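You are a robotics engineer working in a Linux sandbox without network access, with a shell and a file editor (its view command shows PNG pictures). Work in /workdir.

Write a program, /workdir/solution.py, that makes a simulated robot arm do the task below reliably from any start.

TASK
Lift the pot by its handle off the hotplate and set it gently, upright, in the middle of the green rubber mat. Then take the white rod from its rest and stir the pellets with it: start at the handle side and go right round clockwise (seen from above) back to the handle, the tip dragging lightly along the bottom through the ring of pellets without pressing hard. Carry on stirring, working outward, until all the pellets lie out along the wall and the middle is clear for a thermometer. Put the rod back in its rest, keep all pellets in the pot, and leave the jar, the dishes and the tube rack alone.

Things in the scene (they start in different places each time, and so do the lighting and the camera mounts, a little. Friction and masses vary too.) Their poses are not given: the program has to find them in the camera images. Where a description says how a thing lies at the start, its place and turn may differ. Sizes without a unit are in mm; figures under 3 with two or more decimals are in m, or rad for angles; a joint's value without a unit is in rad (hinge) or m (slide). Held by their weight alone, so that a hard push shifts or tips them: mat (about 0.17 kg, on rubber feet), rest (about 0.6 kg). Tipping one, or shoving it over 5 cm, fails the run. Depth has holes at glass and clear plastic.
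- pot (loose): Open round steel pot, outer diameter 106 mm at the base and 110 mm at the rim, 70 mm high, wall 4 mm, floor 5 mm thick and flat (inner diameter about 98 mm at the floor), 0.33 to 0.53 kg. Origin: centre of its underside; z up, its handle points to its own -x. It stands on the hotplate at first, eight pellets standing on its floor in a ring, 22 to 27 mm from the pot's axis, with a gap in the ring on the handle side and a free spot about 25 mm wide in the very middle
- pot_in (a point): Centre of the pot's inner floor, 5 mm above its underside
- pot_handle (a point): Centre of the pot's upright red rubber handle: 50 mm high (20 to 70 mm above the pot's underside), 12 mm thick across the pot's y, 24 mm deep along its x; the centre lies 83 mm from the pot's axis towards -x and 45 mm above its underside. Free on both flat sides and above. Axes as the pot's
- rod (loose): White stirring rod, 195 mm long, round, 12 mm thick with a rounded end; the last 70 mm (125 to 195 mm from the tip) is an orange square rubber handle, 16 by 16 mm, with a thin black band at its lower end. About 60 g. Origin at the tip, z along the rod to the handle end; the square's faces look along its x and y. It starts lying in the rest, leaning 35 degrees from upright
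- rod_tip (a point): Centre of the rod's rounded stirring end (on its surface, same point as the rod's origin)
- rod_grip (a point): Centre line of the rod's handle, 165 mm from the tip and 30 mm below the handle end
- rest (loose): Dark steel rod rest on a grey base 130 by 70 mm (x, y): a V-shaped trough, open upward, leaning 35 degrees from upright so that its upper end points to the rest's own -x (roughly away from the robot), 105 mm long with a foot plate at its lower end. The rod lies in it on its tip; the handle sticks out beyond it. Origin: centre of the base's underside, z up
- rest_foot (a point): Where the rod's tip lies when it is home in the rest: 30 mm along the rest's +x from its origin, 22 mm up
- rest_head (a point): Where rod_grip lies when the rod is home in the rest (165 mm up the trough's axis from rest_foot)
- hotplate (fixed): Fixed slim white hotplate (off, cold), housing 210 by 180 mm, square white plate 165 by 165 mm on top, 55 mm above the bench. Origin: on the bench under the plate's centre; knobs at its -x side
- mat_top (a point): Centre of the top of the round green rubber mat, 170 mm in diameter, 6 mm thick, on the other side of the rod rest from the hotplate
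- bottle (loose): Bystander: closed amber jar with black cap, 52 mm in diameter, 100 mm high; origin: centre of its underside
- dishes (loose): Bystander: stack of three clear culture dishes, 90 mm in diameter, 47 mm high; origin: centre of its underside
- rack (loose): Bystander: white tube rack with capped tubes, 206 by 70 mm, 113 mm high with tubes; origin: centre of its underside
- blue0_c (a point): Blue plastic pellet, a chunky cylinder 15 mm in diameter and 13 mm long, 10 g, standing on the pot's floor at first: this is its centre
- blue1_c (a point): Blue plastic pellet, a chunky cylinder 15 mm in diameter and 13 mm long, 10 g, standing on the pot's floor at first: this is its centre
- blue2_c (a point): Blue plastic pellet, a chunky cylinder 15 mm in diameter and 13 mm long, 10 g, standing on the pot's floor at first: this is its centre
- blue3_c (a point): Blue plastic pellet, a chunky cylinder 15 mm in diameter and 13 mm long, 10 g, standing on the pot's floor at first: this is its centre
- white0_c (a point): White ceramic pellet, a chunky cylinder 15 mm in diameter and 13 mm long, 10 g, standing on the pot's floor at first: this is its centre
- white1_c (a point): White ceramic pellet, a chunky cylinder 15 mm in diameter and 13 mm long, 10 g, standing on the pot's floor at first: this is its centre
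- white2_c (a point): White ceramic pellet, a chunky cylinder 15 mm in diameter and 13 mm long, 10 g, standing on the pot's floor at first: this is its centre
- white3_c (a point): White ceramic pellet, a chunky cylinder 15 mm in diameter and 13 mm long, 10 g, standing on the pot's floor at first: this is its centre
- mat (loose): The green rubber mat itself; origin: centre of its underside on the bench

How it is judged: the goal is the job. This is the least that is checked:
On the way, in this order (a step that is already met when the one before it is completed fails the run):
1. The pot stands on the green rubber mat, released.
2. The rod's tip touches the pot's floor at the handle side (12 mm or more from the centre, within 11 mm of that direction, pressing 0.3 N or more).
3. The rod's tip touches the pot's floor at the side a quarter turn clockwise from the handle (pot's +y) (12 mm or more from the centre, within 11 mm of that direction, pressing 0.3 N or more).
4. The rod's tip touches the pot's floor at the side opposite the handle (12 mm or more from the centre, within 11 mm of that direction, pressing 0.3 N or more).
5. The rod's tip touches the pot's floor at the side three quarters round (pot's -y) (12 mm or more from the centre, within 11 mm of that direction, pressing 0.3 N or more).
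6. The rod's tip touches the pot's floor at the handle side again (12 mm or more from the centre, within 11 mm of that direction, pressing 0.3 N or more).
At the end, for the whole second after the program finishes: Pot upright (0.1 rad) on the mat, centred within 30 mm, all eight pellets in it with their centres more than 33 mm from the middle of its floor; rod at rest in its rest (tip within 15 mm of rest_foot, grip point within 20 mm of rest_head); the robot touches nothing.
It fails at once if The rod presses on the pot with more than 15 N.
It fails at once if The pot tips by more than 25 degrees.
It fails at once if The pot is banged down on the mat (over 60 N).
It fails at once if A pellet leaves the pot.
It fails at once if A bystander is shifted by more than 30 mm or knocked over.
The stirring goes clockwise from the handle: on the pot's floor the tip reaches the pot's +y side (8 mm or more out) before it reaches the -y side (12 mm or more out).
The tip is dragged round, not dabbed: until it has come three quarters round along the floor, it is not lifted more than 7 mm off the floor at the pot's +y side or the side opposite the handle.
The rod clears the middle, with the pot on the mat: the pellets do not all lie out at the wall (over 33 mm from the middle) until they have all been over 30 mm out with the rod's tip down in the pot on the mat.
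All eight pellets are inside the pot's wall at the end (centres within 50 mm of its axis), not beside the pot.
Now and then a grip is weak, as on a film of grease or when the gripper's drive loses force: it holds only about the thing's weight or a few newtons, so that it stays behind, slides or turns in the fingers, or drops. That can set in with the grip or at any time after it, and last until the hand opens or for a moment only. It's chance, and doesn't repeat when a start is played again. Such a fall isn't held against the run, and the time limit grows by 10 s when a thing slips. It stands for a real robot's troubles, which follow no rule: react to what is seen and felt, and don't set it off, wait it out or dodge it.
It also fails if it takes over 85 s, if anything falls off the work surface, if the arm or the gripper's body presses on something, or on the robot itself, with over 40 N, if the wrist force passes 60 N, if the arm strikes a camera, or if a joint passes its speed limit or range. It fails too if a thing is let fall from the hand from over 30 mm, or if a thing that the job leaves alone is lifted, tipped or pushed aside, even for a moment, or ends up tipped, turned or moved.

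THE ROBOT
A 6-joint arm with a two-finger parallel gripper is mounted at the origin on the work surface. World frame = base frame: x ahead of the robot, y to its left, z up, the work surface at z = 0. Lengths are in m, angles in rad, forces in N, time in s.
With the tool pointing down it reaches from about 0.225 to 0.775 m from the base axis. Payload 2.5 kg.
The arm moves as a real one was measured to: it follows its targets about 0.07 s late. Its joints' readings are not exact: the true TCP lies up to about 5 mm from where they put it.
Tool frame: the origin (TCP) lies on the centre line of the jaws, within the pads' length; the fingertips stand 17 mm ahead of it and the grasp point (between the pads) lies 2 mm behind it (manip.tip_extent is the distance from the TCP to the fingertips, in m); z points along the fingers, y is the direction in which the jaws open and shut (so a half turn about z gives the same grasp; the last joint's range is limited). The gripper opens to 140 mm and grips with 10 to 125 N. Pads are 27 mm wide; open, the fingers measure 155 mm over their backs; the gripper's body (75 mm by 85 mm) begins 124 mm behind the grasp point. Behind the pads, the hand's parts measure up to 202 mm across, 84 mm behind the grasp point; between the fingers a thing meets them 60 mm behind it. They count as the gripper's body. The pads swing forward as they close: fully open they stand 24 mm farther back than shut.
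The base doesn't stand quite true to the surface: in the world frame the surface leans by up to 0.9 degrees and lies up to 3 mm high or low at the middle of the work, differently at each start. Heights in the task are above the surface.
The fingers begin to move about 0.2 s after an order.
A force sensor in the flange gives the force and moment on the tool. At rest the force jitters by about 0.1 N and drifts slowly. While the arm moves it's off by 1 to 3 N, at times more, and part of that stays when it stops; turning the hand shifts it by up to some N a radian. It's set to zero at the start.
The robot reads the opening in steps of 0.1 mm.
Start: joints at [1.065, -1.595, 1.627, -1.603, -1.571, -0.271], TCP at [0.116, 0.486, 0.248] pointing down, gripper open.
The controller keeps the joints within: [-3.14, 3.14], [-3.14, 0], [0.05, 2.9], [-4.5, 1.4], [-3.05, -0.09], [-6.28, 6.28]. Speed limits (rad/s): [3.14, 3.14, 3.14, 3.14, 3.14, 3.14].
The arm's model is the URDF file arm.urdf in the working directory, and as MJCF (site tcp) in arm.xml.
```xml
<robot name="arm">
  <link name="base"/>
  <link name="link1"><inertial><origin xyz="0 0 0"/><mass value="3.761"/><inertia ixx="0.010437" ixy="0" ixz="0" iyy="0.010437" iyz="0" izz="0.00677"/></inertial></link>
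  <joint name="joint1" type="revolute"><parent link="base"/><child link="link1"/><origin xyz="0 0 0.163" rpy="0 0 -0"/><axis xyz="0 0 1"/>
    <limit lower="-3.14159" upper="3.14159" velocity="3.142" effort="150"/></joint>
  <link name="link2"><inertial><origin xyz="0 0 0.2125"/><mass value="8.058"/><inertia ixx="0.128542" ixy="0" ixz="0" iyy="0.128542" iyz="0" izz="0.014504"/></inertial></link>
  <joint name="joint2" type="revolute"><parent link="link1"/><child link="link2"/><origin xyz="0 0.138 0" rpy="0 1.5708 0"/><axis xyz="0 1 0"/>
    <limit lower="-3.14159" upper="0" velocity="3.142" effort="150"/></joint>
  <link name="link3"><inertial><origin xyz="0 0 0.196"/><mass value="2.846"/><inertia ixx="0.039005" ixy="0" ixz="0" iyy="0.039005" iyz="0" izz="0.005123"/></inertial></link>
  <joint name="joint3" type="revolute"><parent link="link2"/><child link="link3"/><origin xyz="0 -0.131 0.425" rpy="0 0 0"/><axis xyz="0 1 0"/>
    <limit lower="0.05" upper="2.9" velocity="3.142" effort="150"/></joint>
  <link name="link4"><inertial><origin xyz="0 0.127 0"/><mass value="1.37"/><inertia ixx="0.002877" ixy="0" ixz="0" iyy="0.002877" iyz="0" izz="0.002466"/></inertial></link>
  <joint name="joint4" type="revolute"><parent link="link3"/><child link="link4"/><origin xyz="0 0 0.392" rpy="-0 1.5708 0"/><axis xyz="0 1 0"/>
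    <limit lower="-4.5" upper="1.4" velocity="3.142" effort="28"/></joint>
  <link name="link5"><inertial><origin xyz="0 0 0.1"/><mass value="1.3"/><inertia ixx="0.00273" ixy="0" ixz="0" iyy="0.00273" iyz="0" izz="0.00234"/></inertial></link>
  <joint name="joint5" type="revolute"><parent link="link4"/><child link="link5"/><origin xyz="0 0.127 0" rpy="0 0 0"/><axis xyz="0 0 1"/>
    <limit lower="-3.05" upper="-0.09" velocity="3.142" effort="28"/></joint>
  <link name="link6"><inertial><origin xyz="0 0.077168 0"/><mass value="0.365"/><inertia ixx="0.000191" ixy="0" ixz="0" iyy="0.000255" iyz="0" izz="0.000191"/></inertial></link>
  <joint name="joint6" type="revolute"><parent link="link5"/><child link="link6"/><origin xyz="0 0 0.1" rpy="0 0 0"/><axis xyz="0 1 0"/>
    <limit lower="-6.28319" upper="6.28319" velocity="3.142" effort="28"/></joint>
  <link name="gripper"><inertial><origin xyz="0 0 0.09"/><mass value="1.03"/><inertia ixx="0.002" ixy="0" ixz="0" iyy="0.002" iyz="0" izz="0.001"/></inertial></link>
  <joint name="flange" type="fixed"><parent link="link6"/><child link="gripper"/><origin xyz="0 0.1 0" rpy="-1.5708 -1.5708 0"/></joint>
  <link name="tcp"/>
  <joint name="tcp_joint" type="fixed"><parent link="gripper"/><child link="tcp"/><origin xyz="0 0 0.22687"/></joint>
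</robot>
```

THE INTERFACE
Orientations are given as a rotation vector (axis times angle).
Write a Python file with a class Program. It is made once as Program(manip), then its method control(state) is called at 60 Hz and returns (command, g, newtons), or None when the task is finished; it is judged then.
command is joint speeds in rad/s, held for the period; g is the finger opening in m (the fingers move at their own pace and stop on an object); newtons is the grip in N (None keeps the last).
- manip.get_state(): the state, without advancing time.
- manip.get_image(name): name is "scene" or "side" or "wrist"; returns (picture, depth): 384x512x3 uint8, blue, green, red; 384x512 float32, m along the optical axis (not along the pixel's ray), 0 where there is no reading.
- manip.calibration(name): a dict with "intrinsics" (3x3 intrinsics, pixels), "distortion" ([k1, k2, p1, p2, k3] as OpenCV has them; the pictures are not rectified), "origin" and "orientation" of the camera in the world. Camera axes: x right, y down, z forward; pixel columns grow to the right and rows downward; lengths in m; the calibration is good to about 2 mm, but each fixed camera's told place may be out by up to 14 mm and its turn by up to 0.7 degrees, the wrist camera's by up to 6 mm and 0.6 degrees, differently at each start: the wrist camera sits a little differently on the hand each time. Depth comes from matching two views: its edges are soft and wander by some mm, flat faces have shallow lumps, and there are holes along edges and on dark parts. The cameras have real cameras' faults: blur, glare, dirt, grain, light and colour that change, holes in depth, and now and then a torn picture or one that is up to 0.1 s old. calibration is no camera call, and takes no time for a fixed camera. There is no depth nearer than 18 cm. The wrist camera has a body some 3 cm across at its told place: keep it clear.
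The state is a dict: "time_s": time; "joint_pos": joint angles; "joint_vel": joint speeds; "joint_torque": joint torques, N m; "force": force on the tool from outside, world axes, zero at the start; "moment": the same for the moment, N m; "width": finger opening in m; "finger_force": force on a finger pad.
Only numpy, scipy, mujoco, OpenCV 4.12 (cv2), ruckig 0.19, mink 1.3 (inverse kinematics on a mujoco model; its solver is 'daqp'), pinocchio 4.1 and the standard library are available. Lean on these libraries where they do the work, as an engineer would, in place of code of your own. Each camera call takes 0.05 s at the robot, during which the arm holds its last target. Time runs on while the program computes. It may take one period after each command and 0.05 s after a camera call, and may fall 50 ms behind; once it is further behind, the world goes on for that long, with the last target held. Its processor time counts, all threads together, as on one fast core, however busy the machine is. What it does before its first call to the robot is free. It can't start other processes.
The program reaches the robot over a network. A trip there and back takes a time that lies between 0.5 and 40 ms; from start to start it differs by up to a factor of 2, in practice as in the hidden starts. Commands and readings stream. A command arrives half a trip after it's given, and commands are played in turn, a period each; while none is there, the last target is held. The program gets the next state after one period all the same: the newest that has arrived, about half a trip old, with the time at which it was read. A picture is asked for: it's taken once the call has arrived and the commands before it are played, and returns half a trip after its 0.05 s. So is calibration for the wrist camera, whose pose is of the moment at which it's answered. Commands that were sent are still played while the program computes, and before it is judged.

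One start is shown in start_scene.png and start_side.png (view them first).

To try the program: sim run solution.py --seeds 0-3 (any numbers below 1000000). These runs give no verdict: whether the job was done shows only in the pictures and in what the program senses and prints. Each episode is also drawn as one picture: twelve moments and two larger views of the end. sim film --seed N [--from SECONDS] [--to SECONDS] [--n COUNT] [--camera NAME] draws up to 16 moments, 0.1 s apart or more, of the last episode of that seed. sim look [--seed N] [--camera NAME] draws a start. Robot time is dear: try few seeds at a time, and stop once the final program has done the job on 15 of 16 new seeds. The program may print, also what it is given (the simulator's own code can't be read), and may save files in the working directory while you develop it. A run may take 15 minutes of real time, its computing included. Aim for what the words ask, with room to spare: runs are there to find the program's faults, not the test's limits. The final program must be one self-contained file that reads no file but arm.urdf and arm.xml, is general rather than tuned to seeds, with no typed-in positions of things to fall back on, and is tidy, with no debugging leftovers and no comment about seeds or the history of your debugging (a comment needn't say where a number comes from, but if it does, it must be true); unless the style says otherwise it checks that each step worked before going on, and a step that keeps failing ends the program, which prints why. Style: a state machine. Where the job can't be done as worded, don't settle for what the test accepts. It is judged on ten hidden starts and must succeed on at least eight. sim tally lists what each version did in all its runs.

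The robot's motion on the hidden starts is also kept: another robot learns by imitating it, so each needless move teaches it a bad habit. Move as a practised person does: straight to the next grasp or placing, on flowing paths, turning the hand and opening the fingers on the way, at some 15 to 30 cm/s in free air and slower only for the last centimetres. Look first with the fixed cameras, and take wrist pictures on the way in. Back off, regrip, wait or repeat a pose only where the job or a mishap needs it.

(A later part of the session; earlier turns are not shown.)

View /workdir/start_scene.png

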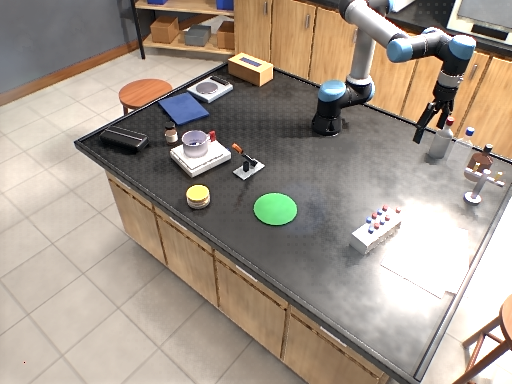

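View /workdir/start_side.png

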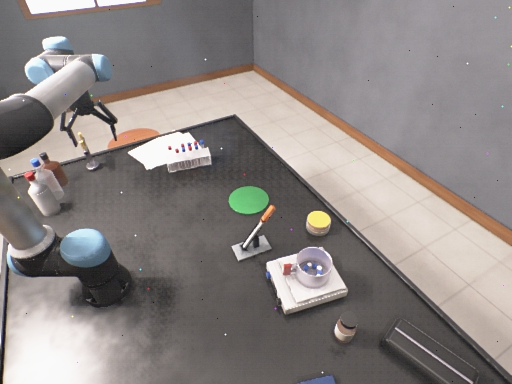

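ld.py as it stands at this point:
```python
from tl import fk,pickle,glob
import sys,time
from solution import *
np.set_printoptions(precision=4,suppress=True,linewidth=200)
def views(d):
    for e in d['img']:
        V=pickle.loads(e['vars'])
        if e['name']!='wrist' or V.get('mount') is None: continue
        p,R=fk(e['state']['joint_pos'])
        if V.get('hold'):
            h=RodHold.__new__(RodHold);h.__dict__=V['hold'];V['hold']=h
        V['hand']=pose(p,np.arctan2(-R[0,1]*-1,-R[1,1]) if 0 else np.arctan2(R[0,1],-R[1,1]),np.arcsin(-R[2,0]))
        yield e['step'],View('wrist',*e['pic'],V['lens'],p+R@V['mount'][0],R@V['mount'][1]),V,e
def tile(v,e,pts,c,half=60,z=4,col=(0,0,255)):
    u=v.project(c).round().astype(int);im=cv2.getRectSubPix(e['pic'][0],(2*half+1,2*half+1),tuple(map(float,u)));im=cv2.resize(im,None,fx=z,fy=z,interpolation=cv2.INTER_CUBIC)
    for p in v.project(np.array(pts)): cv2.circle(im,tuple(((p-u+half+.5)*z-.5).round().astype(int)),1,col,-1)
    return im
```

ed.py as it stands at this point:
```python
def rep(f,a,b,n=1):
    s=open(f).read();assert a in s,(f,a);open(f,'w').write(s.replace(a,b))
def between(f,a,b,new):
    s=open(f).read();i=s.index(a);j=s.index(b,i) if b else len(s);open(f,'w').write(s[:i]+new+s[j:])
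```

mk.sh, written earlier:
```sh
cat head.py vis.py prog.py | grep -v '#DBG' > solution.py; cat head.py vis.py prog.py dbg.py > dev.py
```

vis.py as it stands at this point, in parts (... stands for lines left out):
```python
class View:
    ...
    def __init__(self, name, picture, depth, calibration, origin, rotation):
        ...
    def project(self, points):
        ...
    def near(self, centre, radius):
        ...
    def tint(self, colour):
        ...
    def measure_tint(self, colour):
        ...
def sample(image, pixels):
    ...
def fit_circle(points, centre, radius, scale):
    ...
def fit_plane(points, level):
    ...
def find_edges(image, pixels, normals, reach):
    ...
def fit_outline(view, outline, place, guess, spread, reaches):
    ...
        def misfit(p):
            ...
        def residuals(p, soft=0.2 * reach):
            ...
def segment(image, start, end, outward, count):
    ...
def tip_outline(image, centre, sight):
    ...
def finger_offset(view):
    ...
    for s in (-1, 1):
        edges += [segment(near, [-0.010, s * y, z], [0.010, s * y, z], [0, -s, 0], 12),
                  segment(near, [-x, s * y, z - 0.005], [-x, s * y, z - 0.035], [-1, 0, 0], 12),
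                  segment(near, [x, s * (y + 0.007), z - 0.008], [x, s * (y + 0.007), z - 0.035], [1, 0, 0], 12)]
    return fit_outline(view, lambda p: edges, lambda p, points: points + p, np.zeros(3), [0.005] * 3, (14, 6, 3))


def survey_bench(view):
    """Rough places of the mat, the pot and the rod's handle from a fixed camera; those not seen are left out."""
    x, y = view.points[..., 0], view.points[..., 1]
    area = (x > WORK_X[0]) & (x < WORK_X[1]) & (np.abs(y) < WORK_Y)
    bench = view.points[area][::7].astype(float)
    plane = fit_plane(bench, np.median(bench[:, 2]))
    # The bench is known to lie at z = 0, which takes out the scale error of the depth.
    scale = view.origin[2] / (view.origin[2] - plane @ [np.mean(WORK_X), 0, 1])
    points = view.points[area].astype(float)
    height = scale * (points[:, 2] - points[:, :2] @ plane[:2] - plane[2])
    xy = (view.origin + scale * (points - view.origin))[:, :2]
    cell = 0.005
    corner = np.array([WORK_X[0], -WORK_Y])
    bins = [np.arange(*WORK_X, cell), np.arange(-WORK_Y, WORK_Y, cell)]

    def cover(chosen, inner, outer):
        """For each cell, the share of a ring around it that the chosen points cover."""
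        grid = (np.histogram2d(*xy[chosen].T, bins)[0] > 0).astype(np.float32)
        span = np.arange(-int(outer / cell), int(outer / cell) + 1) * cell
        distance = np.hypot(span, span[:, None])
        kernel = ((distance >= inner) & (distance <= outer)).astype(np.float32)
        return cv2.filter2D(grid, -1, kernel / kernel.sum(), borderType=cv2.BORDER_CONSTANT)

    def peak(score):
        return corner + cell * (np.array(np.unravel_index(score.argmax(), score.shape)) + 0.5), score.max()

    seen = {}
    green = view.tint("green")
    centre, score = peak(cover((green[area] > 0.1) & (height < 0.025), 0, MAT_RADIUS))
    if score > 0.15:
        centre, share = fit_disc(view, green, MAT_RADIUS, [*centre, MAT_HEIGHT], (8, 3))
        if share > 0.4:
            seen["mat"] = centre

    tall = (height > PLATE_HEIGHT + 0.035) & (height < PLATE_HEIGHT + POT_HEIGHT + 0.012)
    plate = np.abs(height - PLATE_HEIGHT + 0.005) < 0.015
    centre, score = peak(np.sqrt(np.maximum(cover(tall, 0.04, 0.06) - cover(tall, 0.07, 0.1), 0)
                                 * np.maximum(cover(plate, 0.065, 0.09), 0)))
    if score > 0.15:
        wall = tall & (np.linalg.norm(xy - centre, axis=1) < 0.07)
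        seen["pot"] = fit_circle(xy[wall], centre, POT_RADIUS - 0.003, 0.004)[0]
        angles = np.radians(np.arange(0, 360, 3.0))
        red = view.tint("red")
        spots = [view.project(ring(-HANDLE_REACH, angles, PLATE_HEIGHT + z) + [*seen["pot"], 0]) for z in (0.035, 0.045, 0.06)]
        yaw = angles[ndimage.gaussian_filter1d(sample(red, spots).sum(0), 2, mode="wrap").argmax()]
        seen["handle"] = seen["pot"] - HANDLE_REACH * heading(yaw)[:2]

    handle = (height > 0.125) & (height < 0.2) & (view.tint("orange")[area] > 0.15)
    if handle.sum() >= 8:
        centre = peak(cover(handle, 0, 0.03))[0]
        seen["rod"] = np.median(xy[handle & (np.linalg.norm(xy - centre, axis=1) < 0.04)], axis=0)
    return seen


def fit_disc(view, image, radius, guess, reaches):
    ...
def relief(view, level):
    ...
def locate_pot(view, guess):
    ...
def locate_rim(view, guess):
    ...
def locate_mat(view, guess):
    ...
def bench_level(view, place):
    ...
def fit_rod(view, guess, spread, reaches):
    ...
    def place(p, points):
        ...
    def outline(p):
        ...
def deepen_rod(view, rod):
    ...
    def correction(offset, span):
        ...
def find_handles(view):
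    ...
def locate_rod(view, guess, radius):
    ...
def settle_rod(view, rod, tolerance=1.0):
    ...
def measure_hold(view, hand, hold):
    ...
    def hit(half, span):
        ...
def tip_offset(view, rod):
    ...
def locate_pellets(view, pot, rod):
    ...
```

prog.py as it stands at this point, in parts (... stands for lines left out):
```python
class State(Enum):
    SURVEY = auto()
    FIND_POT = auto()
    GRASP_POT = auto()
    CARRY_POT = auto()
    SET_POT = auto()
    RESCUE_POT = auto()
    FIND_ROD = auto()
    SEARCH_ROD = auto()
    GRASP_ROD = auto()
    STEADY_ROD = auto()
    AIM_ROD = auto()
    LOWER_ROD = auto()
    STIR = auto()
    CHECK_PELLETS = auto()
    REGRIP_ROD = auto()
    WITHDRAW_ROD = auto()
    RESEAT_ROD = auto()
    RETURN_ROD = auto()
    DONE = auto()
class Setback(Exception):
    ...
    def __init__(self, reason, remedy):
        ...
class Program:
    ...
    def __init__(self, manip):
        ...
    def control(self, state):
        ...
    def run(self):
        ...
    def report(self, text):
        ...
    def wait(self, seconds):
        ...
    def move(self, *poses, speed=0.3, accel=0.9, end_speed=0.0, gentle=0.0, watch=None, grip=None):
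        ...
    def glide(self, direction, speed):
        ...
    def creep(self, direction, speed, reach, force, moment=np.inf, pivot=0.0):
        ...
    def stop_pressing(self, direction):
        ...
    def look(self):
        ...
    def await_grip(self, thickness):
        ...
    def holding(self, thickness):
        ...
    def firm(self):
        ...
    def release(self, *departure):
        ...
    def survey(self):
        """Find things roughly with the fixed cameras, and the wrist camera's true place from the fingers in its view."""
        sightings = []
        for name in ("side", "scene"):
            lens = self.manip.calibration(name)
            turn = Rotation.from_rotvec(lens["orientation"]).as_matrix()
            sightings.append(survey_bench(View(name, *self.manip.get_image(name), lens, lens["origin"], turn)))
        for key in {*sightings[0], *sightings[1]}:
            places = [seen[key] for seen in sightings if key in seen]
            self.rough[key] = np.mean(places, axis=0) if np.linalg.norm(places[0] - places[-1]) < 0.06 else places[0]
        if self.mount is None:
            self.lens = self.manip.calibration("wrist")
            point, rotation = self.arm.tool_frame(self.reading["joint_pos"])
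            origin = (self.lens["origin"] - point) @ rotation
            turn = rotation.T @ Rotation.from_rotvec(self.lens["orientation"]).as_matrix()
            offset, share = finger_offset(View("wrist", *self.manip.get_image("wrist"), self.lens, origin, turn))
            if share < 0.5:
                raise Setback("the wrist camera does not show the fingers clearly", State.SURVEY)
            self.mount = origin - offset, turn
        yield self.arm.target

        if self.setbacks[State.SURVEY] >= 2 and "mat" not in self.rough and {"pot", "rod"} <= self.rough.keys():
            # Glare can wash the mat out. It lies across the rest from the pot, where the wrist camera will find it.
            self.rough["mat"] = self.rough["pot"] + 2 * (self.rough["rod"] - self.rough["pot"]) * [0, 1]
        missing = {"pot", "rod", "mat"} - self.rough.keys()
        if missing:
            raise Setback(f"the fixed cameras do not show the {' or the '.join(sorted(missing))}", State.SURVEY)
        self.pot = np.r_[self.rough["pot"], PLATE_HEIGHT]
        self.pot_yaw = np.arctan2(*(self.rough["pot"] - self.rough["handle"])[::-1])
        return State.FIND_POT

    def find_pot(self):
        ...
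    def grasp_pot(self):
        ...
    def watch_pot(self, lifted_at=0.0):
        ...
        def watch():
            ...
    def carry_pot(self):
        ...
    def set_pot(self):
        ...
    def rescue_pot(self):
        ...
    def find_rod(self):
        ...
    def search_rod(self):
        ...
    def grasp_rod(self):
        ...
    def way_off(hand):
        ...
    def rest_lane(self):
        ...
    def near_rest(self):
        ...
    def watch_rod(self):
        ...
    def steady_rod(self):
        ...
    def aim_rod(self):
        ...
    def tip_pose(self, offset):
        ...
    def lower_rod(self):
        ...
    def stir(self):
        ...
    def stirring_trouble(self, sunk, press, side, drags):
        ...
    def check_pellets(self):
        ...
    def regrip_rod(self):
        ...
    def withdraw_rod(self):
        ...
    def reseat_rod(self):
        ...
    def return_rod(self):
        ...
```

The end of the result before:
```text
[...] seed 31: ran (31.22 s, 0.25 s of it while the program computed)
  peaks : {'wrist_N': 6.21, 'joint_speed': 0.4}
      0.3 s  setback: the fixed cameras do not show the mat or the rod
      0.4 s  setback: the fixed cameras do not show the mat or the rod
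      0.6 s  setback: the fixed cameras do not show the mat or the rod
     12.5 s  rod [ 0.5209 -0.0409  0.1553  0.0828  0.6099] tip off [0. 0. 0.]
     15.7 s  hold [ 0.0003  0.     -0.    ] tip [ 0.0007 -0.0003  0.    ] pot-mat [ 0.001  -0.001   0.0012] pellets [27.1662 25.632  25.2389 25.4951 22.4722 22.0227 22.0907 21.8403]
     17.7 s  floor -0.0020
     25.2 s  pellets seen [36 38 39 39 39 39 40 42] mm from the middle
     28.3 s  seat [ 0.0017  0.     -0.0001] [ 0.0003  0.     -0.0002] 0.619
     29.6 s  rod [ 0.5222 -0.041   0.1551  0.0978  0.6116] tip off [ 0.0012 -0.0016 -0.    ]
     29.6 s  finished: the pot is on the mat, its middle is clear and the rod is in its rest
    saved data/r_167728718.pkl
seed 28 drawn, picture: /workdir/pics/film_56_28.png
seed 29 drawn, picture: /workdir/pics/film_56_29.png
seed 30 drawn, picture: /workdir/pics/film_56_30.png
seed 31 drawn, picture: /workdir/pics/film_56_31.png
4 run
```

```bash
cd /workdir && cat > a24.py <<'E'
from ld import *
rows=[]
for f in ('data/r_167790650.pkl','data/r_167728718.pkl'):
    d=pickle.load(open(f,'rb'))
    es=[e for e in d['img'] if e['name']!='wrist']
    for e in es:
        c=e['cal'];v=View(e['name'],*e['pic'],c,c['origin'],Rotation.from_rotvec(c['orientation']).as_matrix())
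        print(f,e['name'],survey_bench(v))
    rows.append(np.hstack([e['pic'][0] for e in es[:2]+es[-2:]]))
cv2.imwrite('m.png',np.vstack(rows))
E
python a24.py
```

View /workdir/m.png

```text
data/r_167790650.pkl side {'pot': array([0.5651, 0.3301]), 'handle': array([0.4826, 0.3215])}
data/r_167790650.pkl scene {'mat': array([ 0.5962, -0.1557]), 'pot': array([0.5838, 0.3297]), 'handle': array([0.5012, 0.3211])}
data/r_167790650.pkl side {'pot': array([0.5639, 0.3317]), 'handle': array([0.4819, 0.3187])}
data/r_167790650.pkl scene {'mat': array([ 0.5961, -0.1557]), 'pot': array([0.585 , 0.3314]), 'handle': array([0.5024, 0.3227])}
data/r_167790650.pkl side {'pot': array([0.5629, 0.3307]), 'handle': array([0.4817, 0.3135])}
data/r_167790650.pkl scene {'mat': array([ 0.5961, -0.1557]), 'pot': array([0.5844, 0.3278]), 'handle': array([0.5015, 0.3234]), 'rod': array([0.6095, 0.1214])}
data/r_167728718.pkl side {'pot': array([ 0.5136, -0.3257]), 'handle': array([ 0.431 , -0.3344])}
data/r_167728718.pkl scene {'pot': array([ 0.524, -0.336]), 'handle': array([ 0.4414, -0.3447])}
data/r_167728718.pkl side {'pot': array([ 0.5123, -0.3254]), 'handle': array([ 0.4303, -0.3384])}
data/r_167728718.pkl scene {'pot': array([ 0.5257, -0.3367]), 'handle': array([ 0.4428, -0.3411])}
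data/r_167728718.pkl side {'pot': array([ 0.5128, -0.3257]), 'handle': array([ 0.4308, -0.3387])}
data/r_167728718.pkl scene {'pot': array([ 0.5226, -0.3355]), 'handle': array([ 0.44  , -0.3441])}
data/r_167728718.pkl side {'pot': array([ 0.5117, -0.3254]), 'handle': array([ 0.4297, -0.3383])}
data/r_167728718.pkl scene {'pot': array([ 0.5256, -0.3384]), 'handle': array([ 0.4427, -0.3428]), 'rod': array([ 0.502 , -0.0558])}
```

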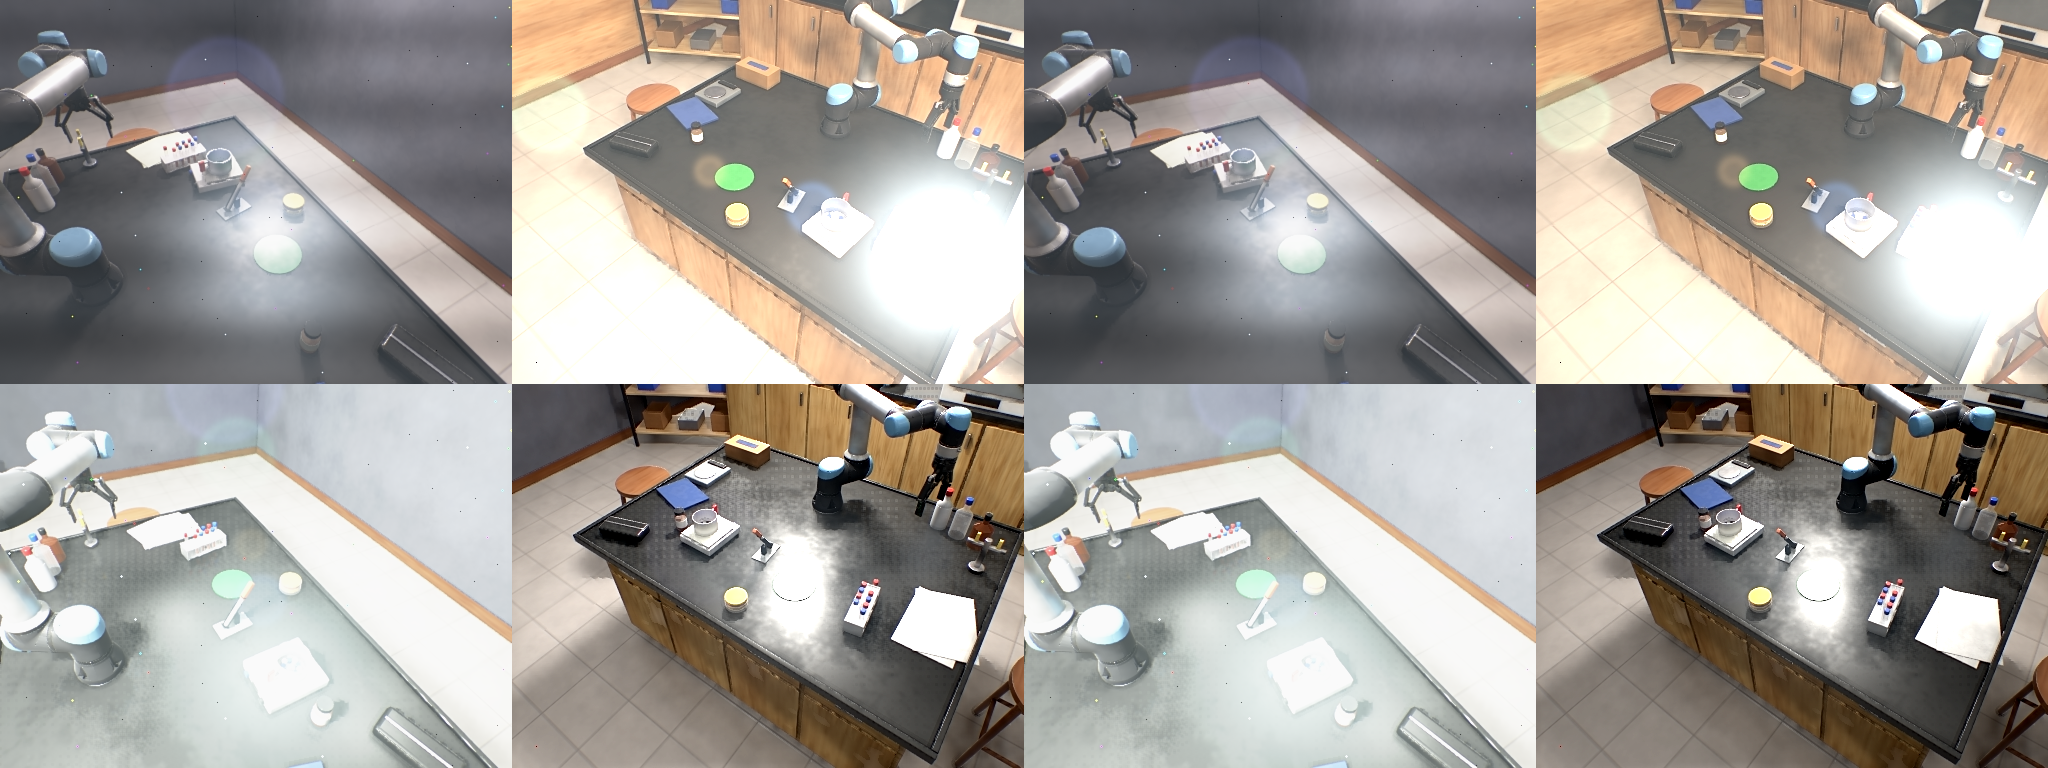

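```bash
cd /workdir && cat > a25.py <<'E'
from ld import *
out=[];seenk=[]
for f in sorted(glob.glob('old/r_*')+glob.glob('data/r_*')):
    try: d=pickle.load(open(f,'rb'))
    except Exception: continue
    es=[e for e in d['img'] if e['name']!='wrist']
    Vs=[pickle.loads(e['vars']) for e in d['img']]
    h=[V['home'] for V in Vs if V.get('home') is not None]
    if not h or not es or es[0].get('cal') is None: continue
    k=tuple(np.round(es[0]['cal']['origin'],4))
    if k in seenk: continue
    seenk.append(k)
    out.append((f,[(e['name'],e['pic'],e['cal']) for e in es],h[0],Vs[-1]['mat']))
pickle.dump(out,open('fixed.pkl','wb'));print(len(out))
E
python a25.py; ls old | wc -l; ls *.pkl; ls old | grep -v '^r_'
cat > a26.py <<'E'
from ld import *
for f,es,h,m in pickle.load(open('fixed.pkl','rb')):
  for n,p,c in es[:2]:
    view=View(n,*p,c,c['origin'],Rotation.from_rotvec(c['orientation']).as_matrix())
    s=survey_bench(view)
    x, y = view.points[..., 0], view.points[..., 1]
    area = (x > WORK_X[0]) & (x < WORK_X[1]) & (np.abs(y) < WORK_Y)
    bench = view.points[area][::7].astype(float)
    plane = fit_plane(bench, np.median(bench[:, 2]))
    scale = view.origin[2] / (view.origin[2] - plane @ [np.mean(WORK_X), 0, 1])
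    points = view.points[area].astype(float)
    height = scale * (points[:, 2] - points[:, :2] @ plane[:2] - plane[2])
    xy = (view.origin + scale * (points - view.origin))[:, :2]
    t=(height>.135)&(height<.2);nr=np.linalg.norm(xy-h[:2],axis=1)<.05
    g=view.tint('green')[area];dm=np.linalg.norm(xy-m[:2],axis=1)
    print(f[-13:-4],n[:2],'rod n',(t&nr).sum(),'other',(t&~nr).sum(),'or %.2f'%np.percentile(view.tint('orange')[area][t&nr] if (t&nr).any() else [0],70),'green %.3f bg %.3f'%(np.median(g[dm<.06]),np.percentile(g[(dm>.11)&(height<.025)],95)),{k:np.round(1e3*(s[k]-r[:2])) for k,r in(('rod',h),('mat',m)) if k in s},'pot' in s)
E
python a26.py
```

```text
26
44
fixed.pkl
p0_1799214095222087243.pkl
p0_1799214095281224939.pkl
p0_1799214095315152197.pkl
p0_1799214095325216937.pkl
p0_1799214099999629198.pkl
p0_1799214100117927811.pkl
p1_1799214270764998120.pkl
p1_1799214271450285439.pkl
p1_1799214271833034416.pkl
p1_1799214274346231416.pkl
p1_1799214281569852566.pkl
167705269 si rod n 43 other 0 or 0.44 green 0.308 bg -0.011 {'rod': array([4., 6.]), 'mat': array([2., 3.])} True
167705269 sc rod n 11 other 0 or 0.75 green 0.385 bg -0.007 {'rod': array([-8., 11.]), 'mat': array([ 0., 20.])} True
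167710979 si rod n 35 other 0 or 0.57 green 0.296 bg -0.013 {'rod': array([-3.,  4.]), 'mat': array([-7.,  4.])} True
167710979 sc rod n 12 other 0 or 0.65 green 0.418 bg -0.000 {'rod': array([-22.,  17.]), 'mat': array([ 2., 35.])} True
167728718 si rod n 46 other 0 or 0.04 green 0.078 bg 0.023 {} True
167728718 sc rod n 4 other 0 or 0.23 green 0.000 bg 0.007 {} True
167790650 si rod n 40 other 0 or 0.08 green 0.025 bg -0.016 {} True
167790650 sc rod n 6 other 0 or 0.07 green 0.363 bg 0.007 {'mat': array([16.,  3.])} True
_14647944 sc rod n 3 other 0 or 0.55 green 0.344 bg 0.004 {'mat': array([-14.,  16.])} True
_14647944 si rod n 55 other 1 or 0.48 green 0.273 bg 0.024 {'rod': array([-14.,  12.]), 'mat': array([-13.,   8.])} True
_14648107 sc rod n 2 other 0 or 0.63 green 0.000 bg 0.000 {} True
_14648107 si rod n 31 other 0 or 0.28 green 0.243 bg -0.006 {'rod': array([ 4., -9.]), 'mat': array([ 3., -8.])} True
151577503 si rod n 42 other 4 or 0.58 green 0.308 bg -0.023 {'rod': array([14., 22.]), 'mat': array([ 2., 13.])} True
151577503 sc rod n 14 other 0 or 0.42 green 0.402 bg 0.000 {'rod': array([  1., -14.]), 'mat': array([20.,  9.])} True
154164505 si rod n 48 other 0 or 0.48 green 0.271 bg 0.024 {'rod': array([-6., 13.]), 'mat': array([-11.,   5.])} True
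154164505 sc rod n 10 other 0 or 0.56 green 0.390 bg 0.003 {'rod': array([-33.,   1.]), 'mat': array([-12.,  13.])} True
154172778 si rod n 40 other 0 or 0.28 green 0.247 bg -0.006 {'rod': array([-7., -9.]), 'mat': array([ -7., -15.])} True
154172778 sc rod n 12 other 0 or 0.63 green 0.000 bg 0.000 {'rod': array([ -0., -10.])} True
154269725 si rod n 38 other 1 or 0.51 green 0.129 bg -0.027 {'rod': array([-2., 13.]), 'mat': array([-9.,  4.])} True
154269725 sc rod n 7 other 0 or 0.23 green 0.271 bg 0.014 {'rod': array([-18., -22.]), 'mat': array([ -1., -17.])} True
155253589 si rod n 34 other 0 or 0.44 green 0.294 bg -0.015 {'rod': array([-7.,  2.]), 'mat': array([-7.,  2.])} True
155253589 sc rod n 5 other 0 or 0.51 green 0.347 bg -0.002 {'mat': array([15., 40.])} True
155264089 si rod n 36 other 0 or 0.55 green 0.352 bg -0.010 {'rod': array([-8., -5.]), 'mat': array([-16., -10.])} True
155264089 sc rod n 9 other 0 or 0.60 green 0.505 bg 0.002 {'rod': array([-8., 10.]), 'mat': array([13., 15.])} True
155264767 si rod n 44 other 0 or 0.39 green 0.350 bg 0.023 {'rod': array([-18.,  13.]), 'mat': array([-21.,  -2.])} True
155264767 sc rod n 1 other 0 or 0.58 green 0.411 bg 0.024 {'mat': array([13., 11.])} True
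155331330 si rod n 53 other 1 or 0.55 green 0.256 bg -0.012 {'rod': array([-1.,  3.]), 'mat': array([-3., -1.])} True
155331330 sc rod n 5 other 0 or 0.20 green 0.223 bg -0.020 {'mat': array([ 9., 17.])} True
156402742 si rod n 44 other 0 or 0.48 green 0.373 bg -0.021 {'rod': array([1., 4.]), 'mat': array([-2., -9.])} True
156402742 sc rod n 4 other 0 or 0.37 green 0.350 bg 0.010 {'rod': array([ 4., 15.]), 'mat': array([17., 28.])} True
157146395 si rod n 61 other 0 or 0.48 green 0.336 bg 0.003 {'rod': array([-8.,  7.]), 'mat': array([-10.,  -3.])} True
157146395 sc rod n 11 other 0 or 0.14 green 0.048 bg -0.000 {} True
158001123 si rod n 32 other 0 or 0.24 green 0.229 bg -0.010 {'rod': array([-6., 18.]), 'mat': array([-3., 17.])} True
158001123 sc rod n 5 other 0 or 0.53 green 0.321 bg 0.000 {'mat': array([12., 17.])} True
159584385 si rod n 20 other 0 or 0.55 green 0.341 bg -0.034 {'rod': array([-1.,  7.]), 'mat': array([-7., -3.])} True
159584385 sc rod n 6 other 0 or 0.69 green 0.425 bg -0.031 {'mat': array([-18.,  12.])} True
162042573 si rod n 33 other 0 or 0.56 green 0.290 bg -0.021 {'rod': array([-3.,  8.]), 'mat': array([-13.,   5.])} True
162042573 sc rod n 3 other 0 or 0.23 green 0.322 bg -0.000 {'mat': array([-7., 19.])} True
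162101696 si rod n 35 other 0 or 0.49 green 0.360 bg -0.020 {'rod': array([ 2., -4.]), 'mat': array([-11., -25.])} True
162101696 sc rod n 9 other 0 or 0.72 green 0.407 bg 0.000 {'rod': array([-13.,  -4.]), 'mat': array([6., 6.])} True
162239769 si rod n 49 other 0 or 0.52 green 0.180 bg 0.020 {'rod': array([-14.,  -8.]), 'mat': array([-13.,  -2.])} True
162239769 sc rod n 0 other 0 or 0.00 green 0.355 bg -0.014 {'mat': array([8., 9.])} True
163656328 si rod n 44 other 0 or 0.54 green 0.295 bg -0.015 {'rod': array([-19.,   0.]), 'mat': array([-15.,  -3.])} True
163656328 sc rod n 4 other 0 or 0.64 green 0.425 bg 0.046 {'mat': array([ 4., 24.])} True
163671714 si rod n 54 other 0 or 0.58 green 0.325 bg -0.023 {'rod': array([ 2., 16.]), 'mat': array([3., 9.])} True
163671714 sc rod n 3 other 0 or 0.39 green 0.417 bg 0.004 {'mat': array([-3., 16.])} True
164899053 si rod n 33 other 0 or 0.48 green 0.340 bg -0.005 {'rod': array([-9., -1.]), 'mat': array([-9., -7.])} True
164899053 sc rod n 10 other 0 or 0.39 green 0.010 bg 0.001 {} True
165003128 si rod n 45 other 0 or 0.09 green 0.049 bg -0.019 {'rod': array([-3.,  4.])} True
165003128 sc rod n 11 other 0 or 0.62 green 0.364 bg -0.002 {'rod': array([ 9., 16.]), 'mat': array([23., 31.])} True
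165281009 si rod n 38 other 0 or 0.38 green 0.217 bg -0.004 {'rod': array([-4., -9.]), 'mat': array([ -7., -11.])} True
165281009 sc rod n 15 other 0 or 0.31 green 0.178 bg -0.014 {'rod': array([-4.,  4.]), 'mat': array([5., 6.])} True
```

```bash
cd /workdir && cat > e31.py <<'E'
from ed import *
rep('vis.py','''def survey_bench(view):
    """Rough places of the mat, the pot and the rod's handle from a fixed camera; those not seen are left out."""''','''def survey_bench(view, faintest_green):
    """Rough places of the mat, the pot and the rod's handle from a fixed camera; those not seen are left out."""''')
rep('vis.py','''    centre, score = peak(cover((green[area] > 0.1) & (height < 0.025), 0, MAT_RADIUS))''','''    greener = green[area] > np.median(green[area]) + faintest_green
    centre, score = peak(cover(greener & (height < 0.025), 0, MAT_RADIUS))''')
between('vis.py','    handle = (height > 0.125)','    return seen','''    # Nothing else on the bench stands as high as the rod's handle.
    handle = (height > 0.135) & (height < 0.2) & (np.linalg.norm(xy - seen.get("pot", 0), axis=1) > 0.1)
    handle &= np.linalg.norm(xy - peak(cover(handle, 0, 0.03))[0], axis=1) < 0.04
    if handle.sum() >= 8:
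        seen["rod"] = np.median(xy[handle], axis=0)
''')
rep('prog.py','''            sightings.append(survey_bench(View(name, *self.manip.get_image(name), lens, lens["origin"], turn)))''','''            view = View(name, *self.manip.get_image(name), lens, lens["origin"], turn)
            sightings.append(survey_bench(view, faintest_green=0.035 if self.setbacks[State.SURVEY] else 0.1))''')
E
python e31.py; sh mk.sh; grep -n -A8 "Nothing else" vis.py
cat > a27.py <<'E'
from ld import *
for f,es,h,m in pickle.load(open('fixed.pkl','rb')):
  o=[]
  for n,p,c in es[:2]:
    view=View(n,*p,c,c['origin'],Rotation.from_rotvec(c['orientation']).as_matrix())
    s=survey_bench(view,.1);s2=survey_bench(view,.035)
    e=lambda s,k,r:'%4.0f%4.0f'%tuple(1e3*(s[k]-r[:2])) if k in s else '    --  '
    o+=[n[:2],e(s,'rod',h),'|',e(s,'mat',m),e(s2,'mat',m),'   ']
  print(f[-13:-4],*o)
E
python a27.py
```

```text
195:    # Nothing else on the bench stands as high as the rod's handle.
196-    handle = (height > 0.135) & (height < 0.2) & (np.linalg.norm(xy - seen.get("pot", 0), axis=1) > 0.1)
197-    handle &= np.linalg.norm(xy - peak(cover(handle, 0, 0.03))[0], axis=1) < 0.04
198-    if handle.sum() >= 8:
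199-        seen["rod"] = np.median(xy[handle], axis=0)
200-    return seen
201-
202-
203-def fit_disc(view, image, radius, guess, reaches):
167705269 si    5   5 |    2   3    2   3     sc   -6  10 |    0  20    0  20    
167710979 si   -1   6 |   -7   4   -7   4     sc  -14  17 |    2  35    2  34    
167728718 si  -11  -2 |     --    -19   6     sc     --   |     --       --      
167790650 si   -9  -1 |     --     -7   3     sc     --   |   16   3   16   3    
_14647944 sc     --   |  -14  16  -14  16     si  -12  11 |  -13   8  -13   8    
_14648107 sc     --   |     --       --       si    9 -11 |    3  -8    3  -8    
151577503 si   15  20 |    2  12    2  12     sc    1 -14 |   20   9   20   9    
154164505 si   -4  12 |  -11   5  -11   5     sc  -29  -1 |  -12  13  -12  13    
154172778 si   -2 -10 |   -7 -15   -7 -15     sc    2 -10 |     --       --      
154269725 si   -1  11 |   -9   4   -9   4     sc     --   |   -1 -17   -1 -18    
155253589 si   -6   2 |   -7   2   -7   2     sc     --   |   15  40   16  40    
155264089 si   -8  -6 |  -16 -10  -16 -10     sc   -1   8 |   13  15   13  15    
155264767 si  -14  13 |  -21  -2  -21  -2     sc     --   |   13  11   13  11    
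155331330 si    1   3 |   -3  -1   -3  -1     sc     --   |    9  17   10  17    
156402742 si    3   3 |   -1 -10   -1 -10     sc     --   |   17  28   17  28    
157146395 si   -7   6 |  -10  -3  -10  -3     sc    4  -2 |     --     27  15    
158001123 si   -1  21 |   -3  17   -4  16     sc     --   |   12  17   12  17    
159584385 si    1   6 |   -7  -3   -7  -3     sc     --   |  -18  12  -17  11    
162042573 si   -2   6 |  -13   5  -13   4     sc     --   |   -7  19   -6  19    
162101696 si    6  -4 |  -11 -25  -11 -25     sc  -13  -5 |    6   6     --      
162239769 si  -13  -8 |  -13  -2  -13  -2     sc     --   |    8   9    8   9    
163656328 si  -17   0 |  -15  -3  -15  -3     sc     --   |    4  24    4  24    
163671714 si    5  14 |    3   9    3   9     sc     --   |   -3  16   -3  16    
164899053 si   -7  -2 |   -9  -7   -9  -7     sc    9  13 |     --       --      
165003128 si   -2   2 |     --     -5  -0     sc   10  16 |   23  31   22  31    
165281009 si   -3  -9 |   -8 -12   -8 -13     sc   -5   0 |    6   6    6   6
```

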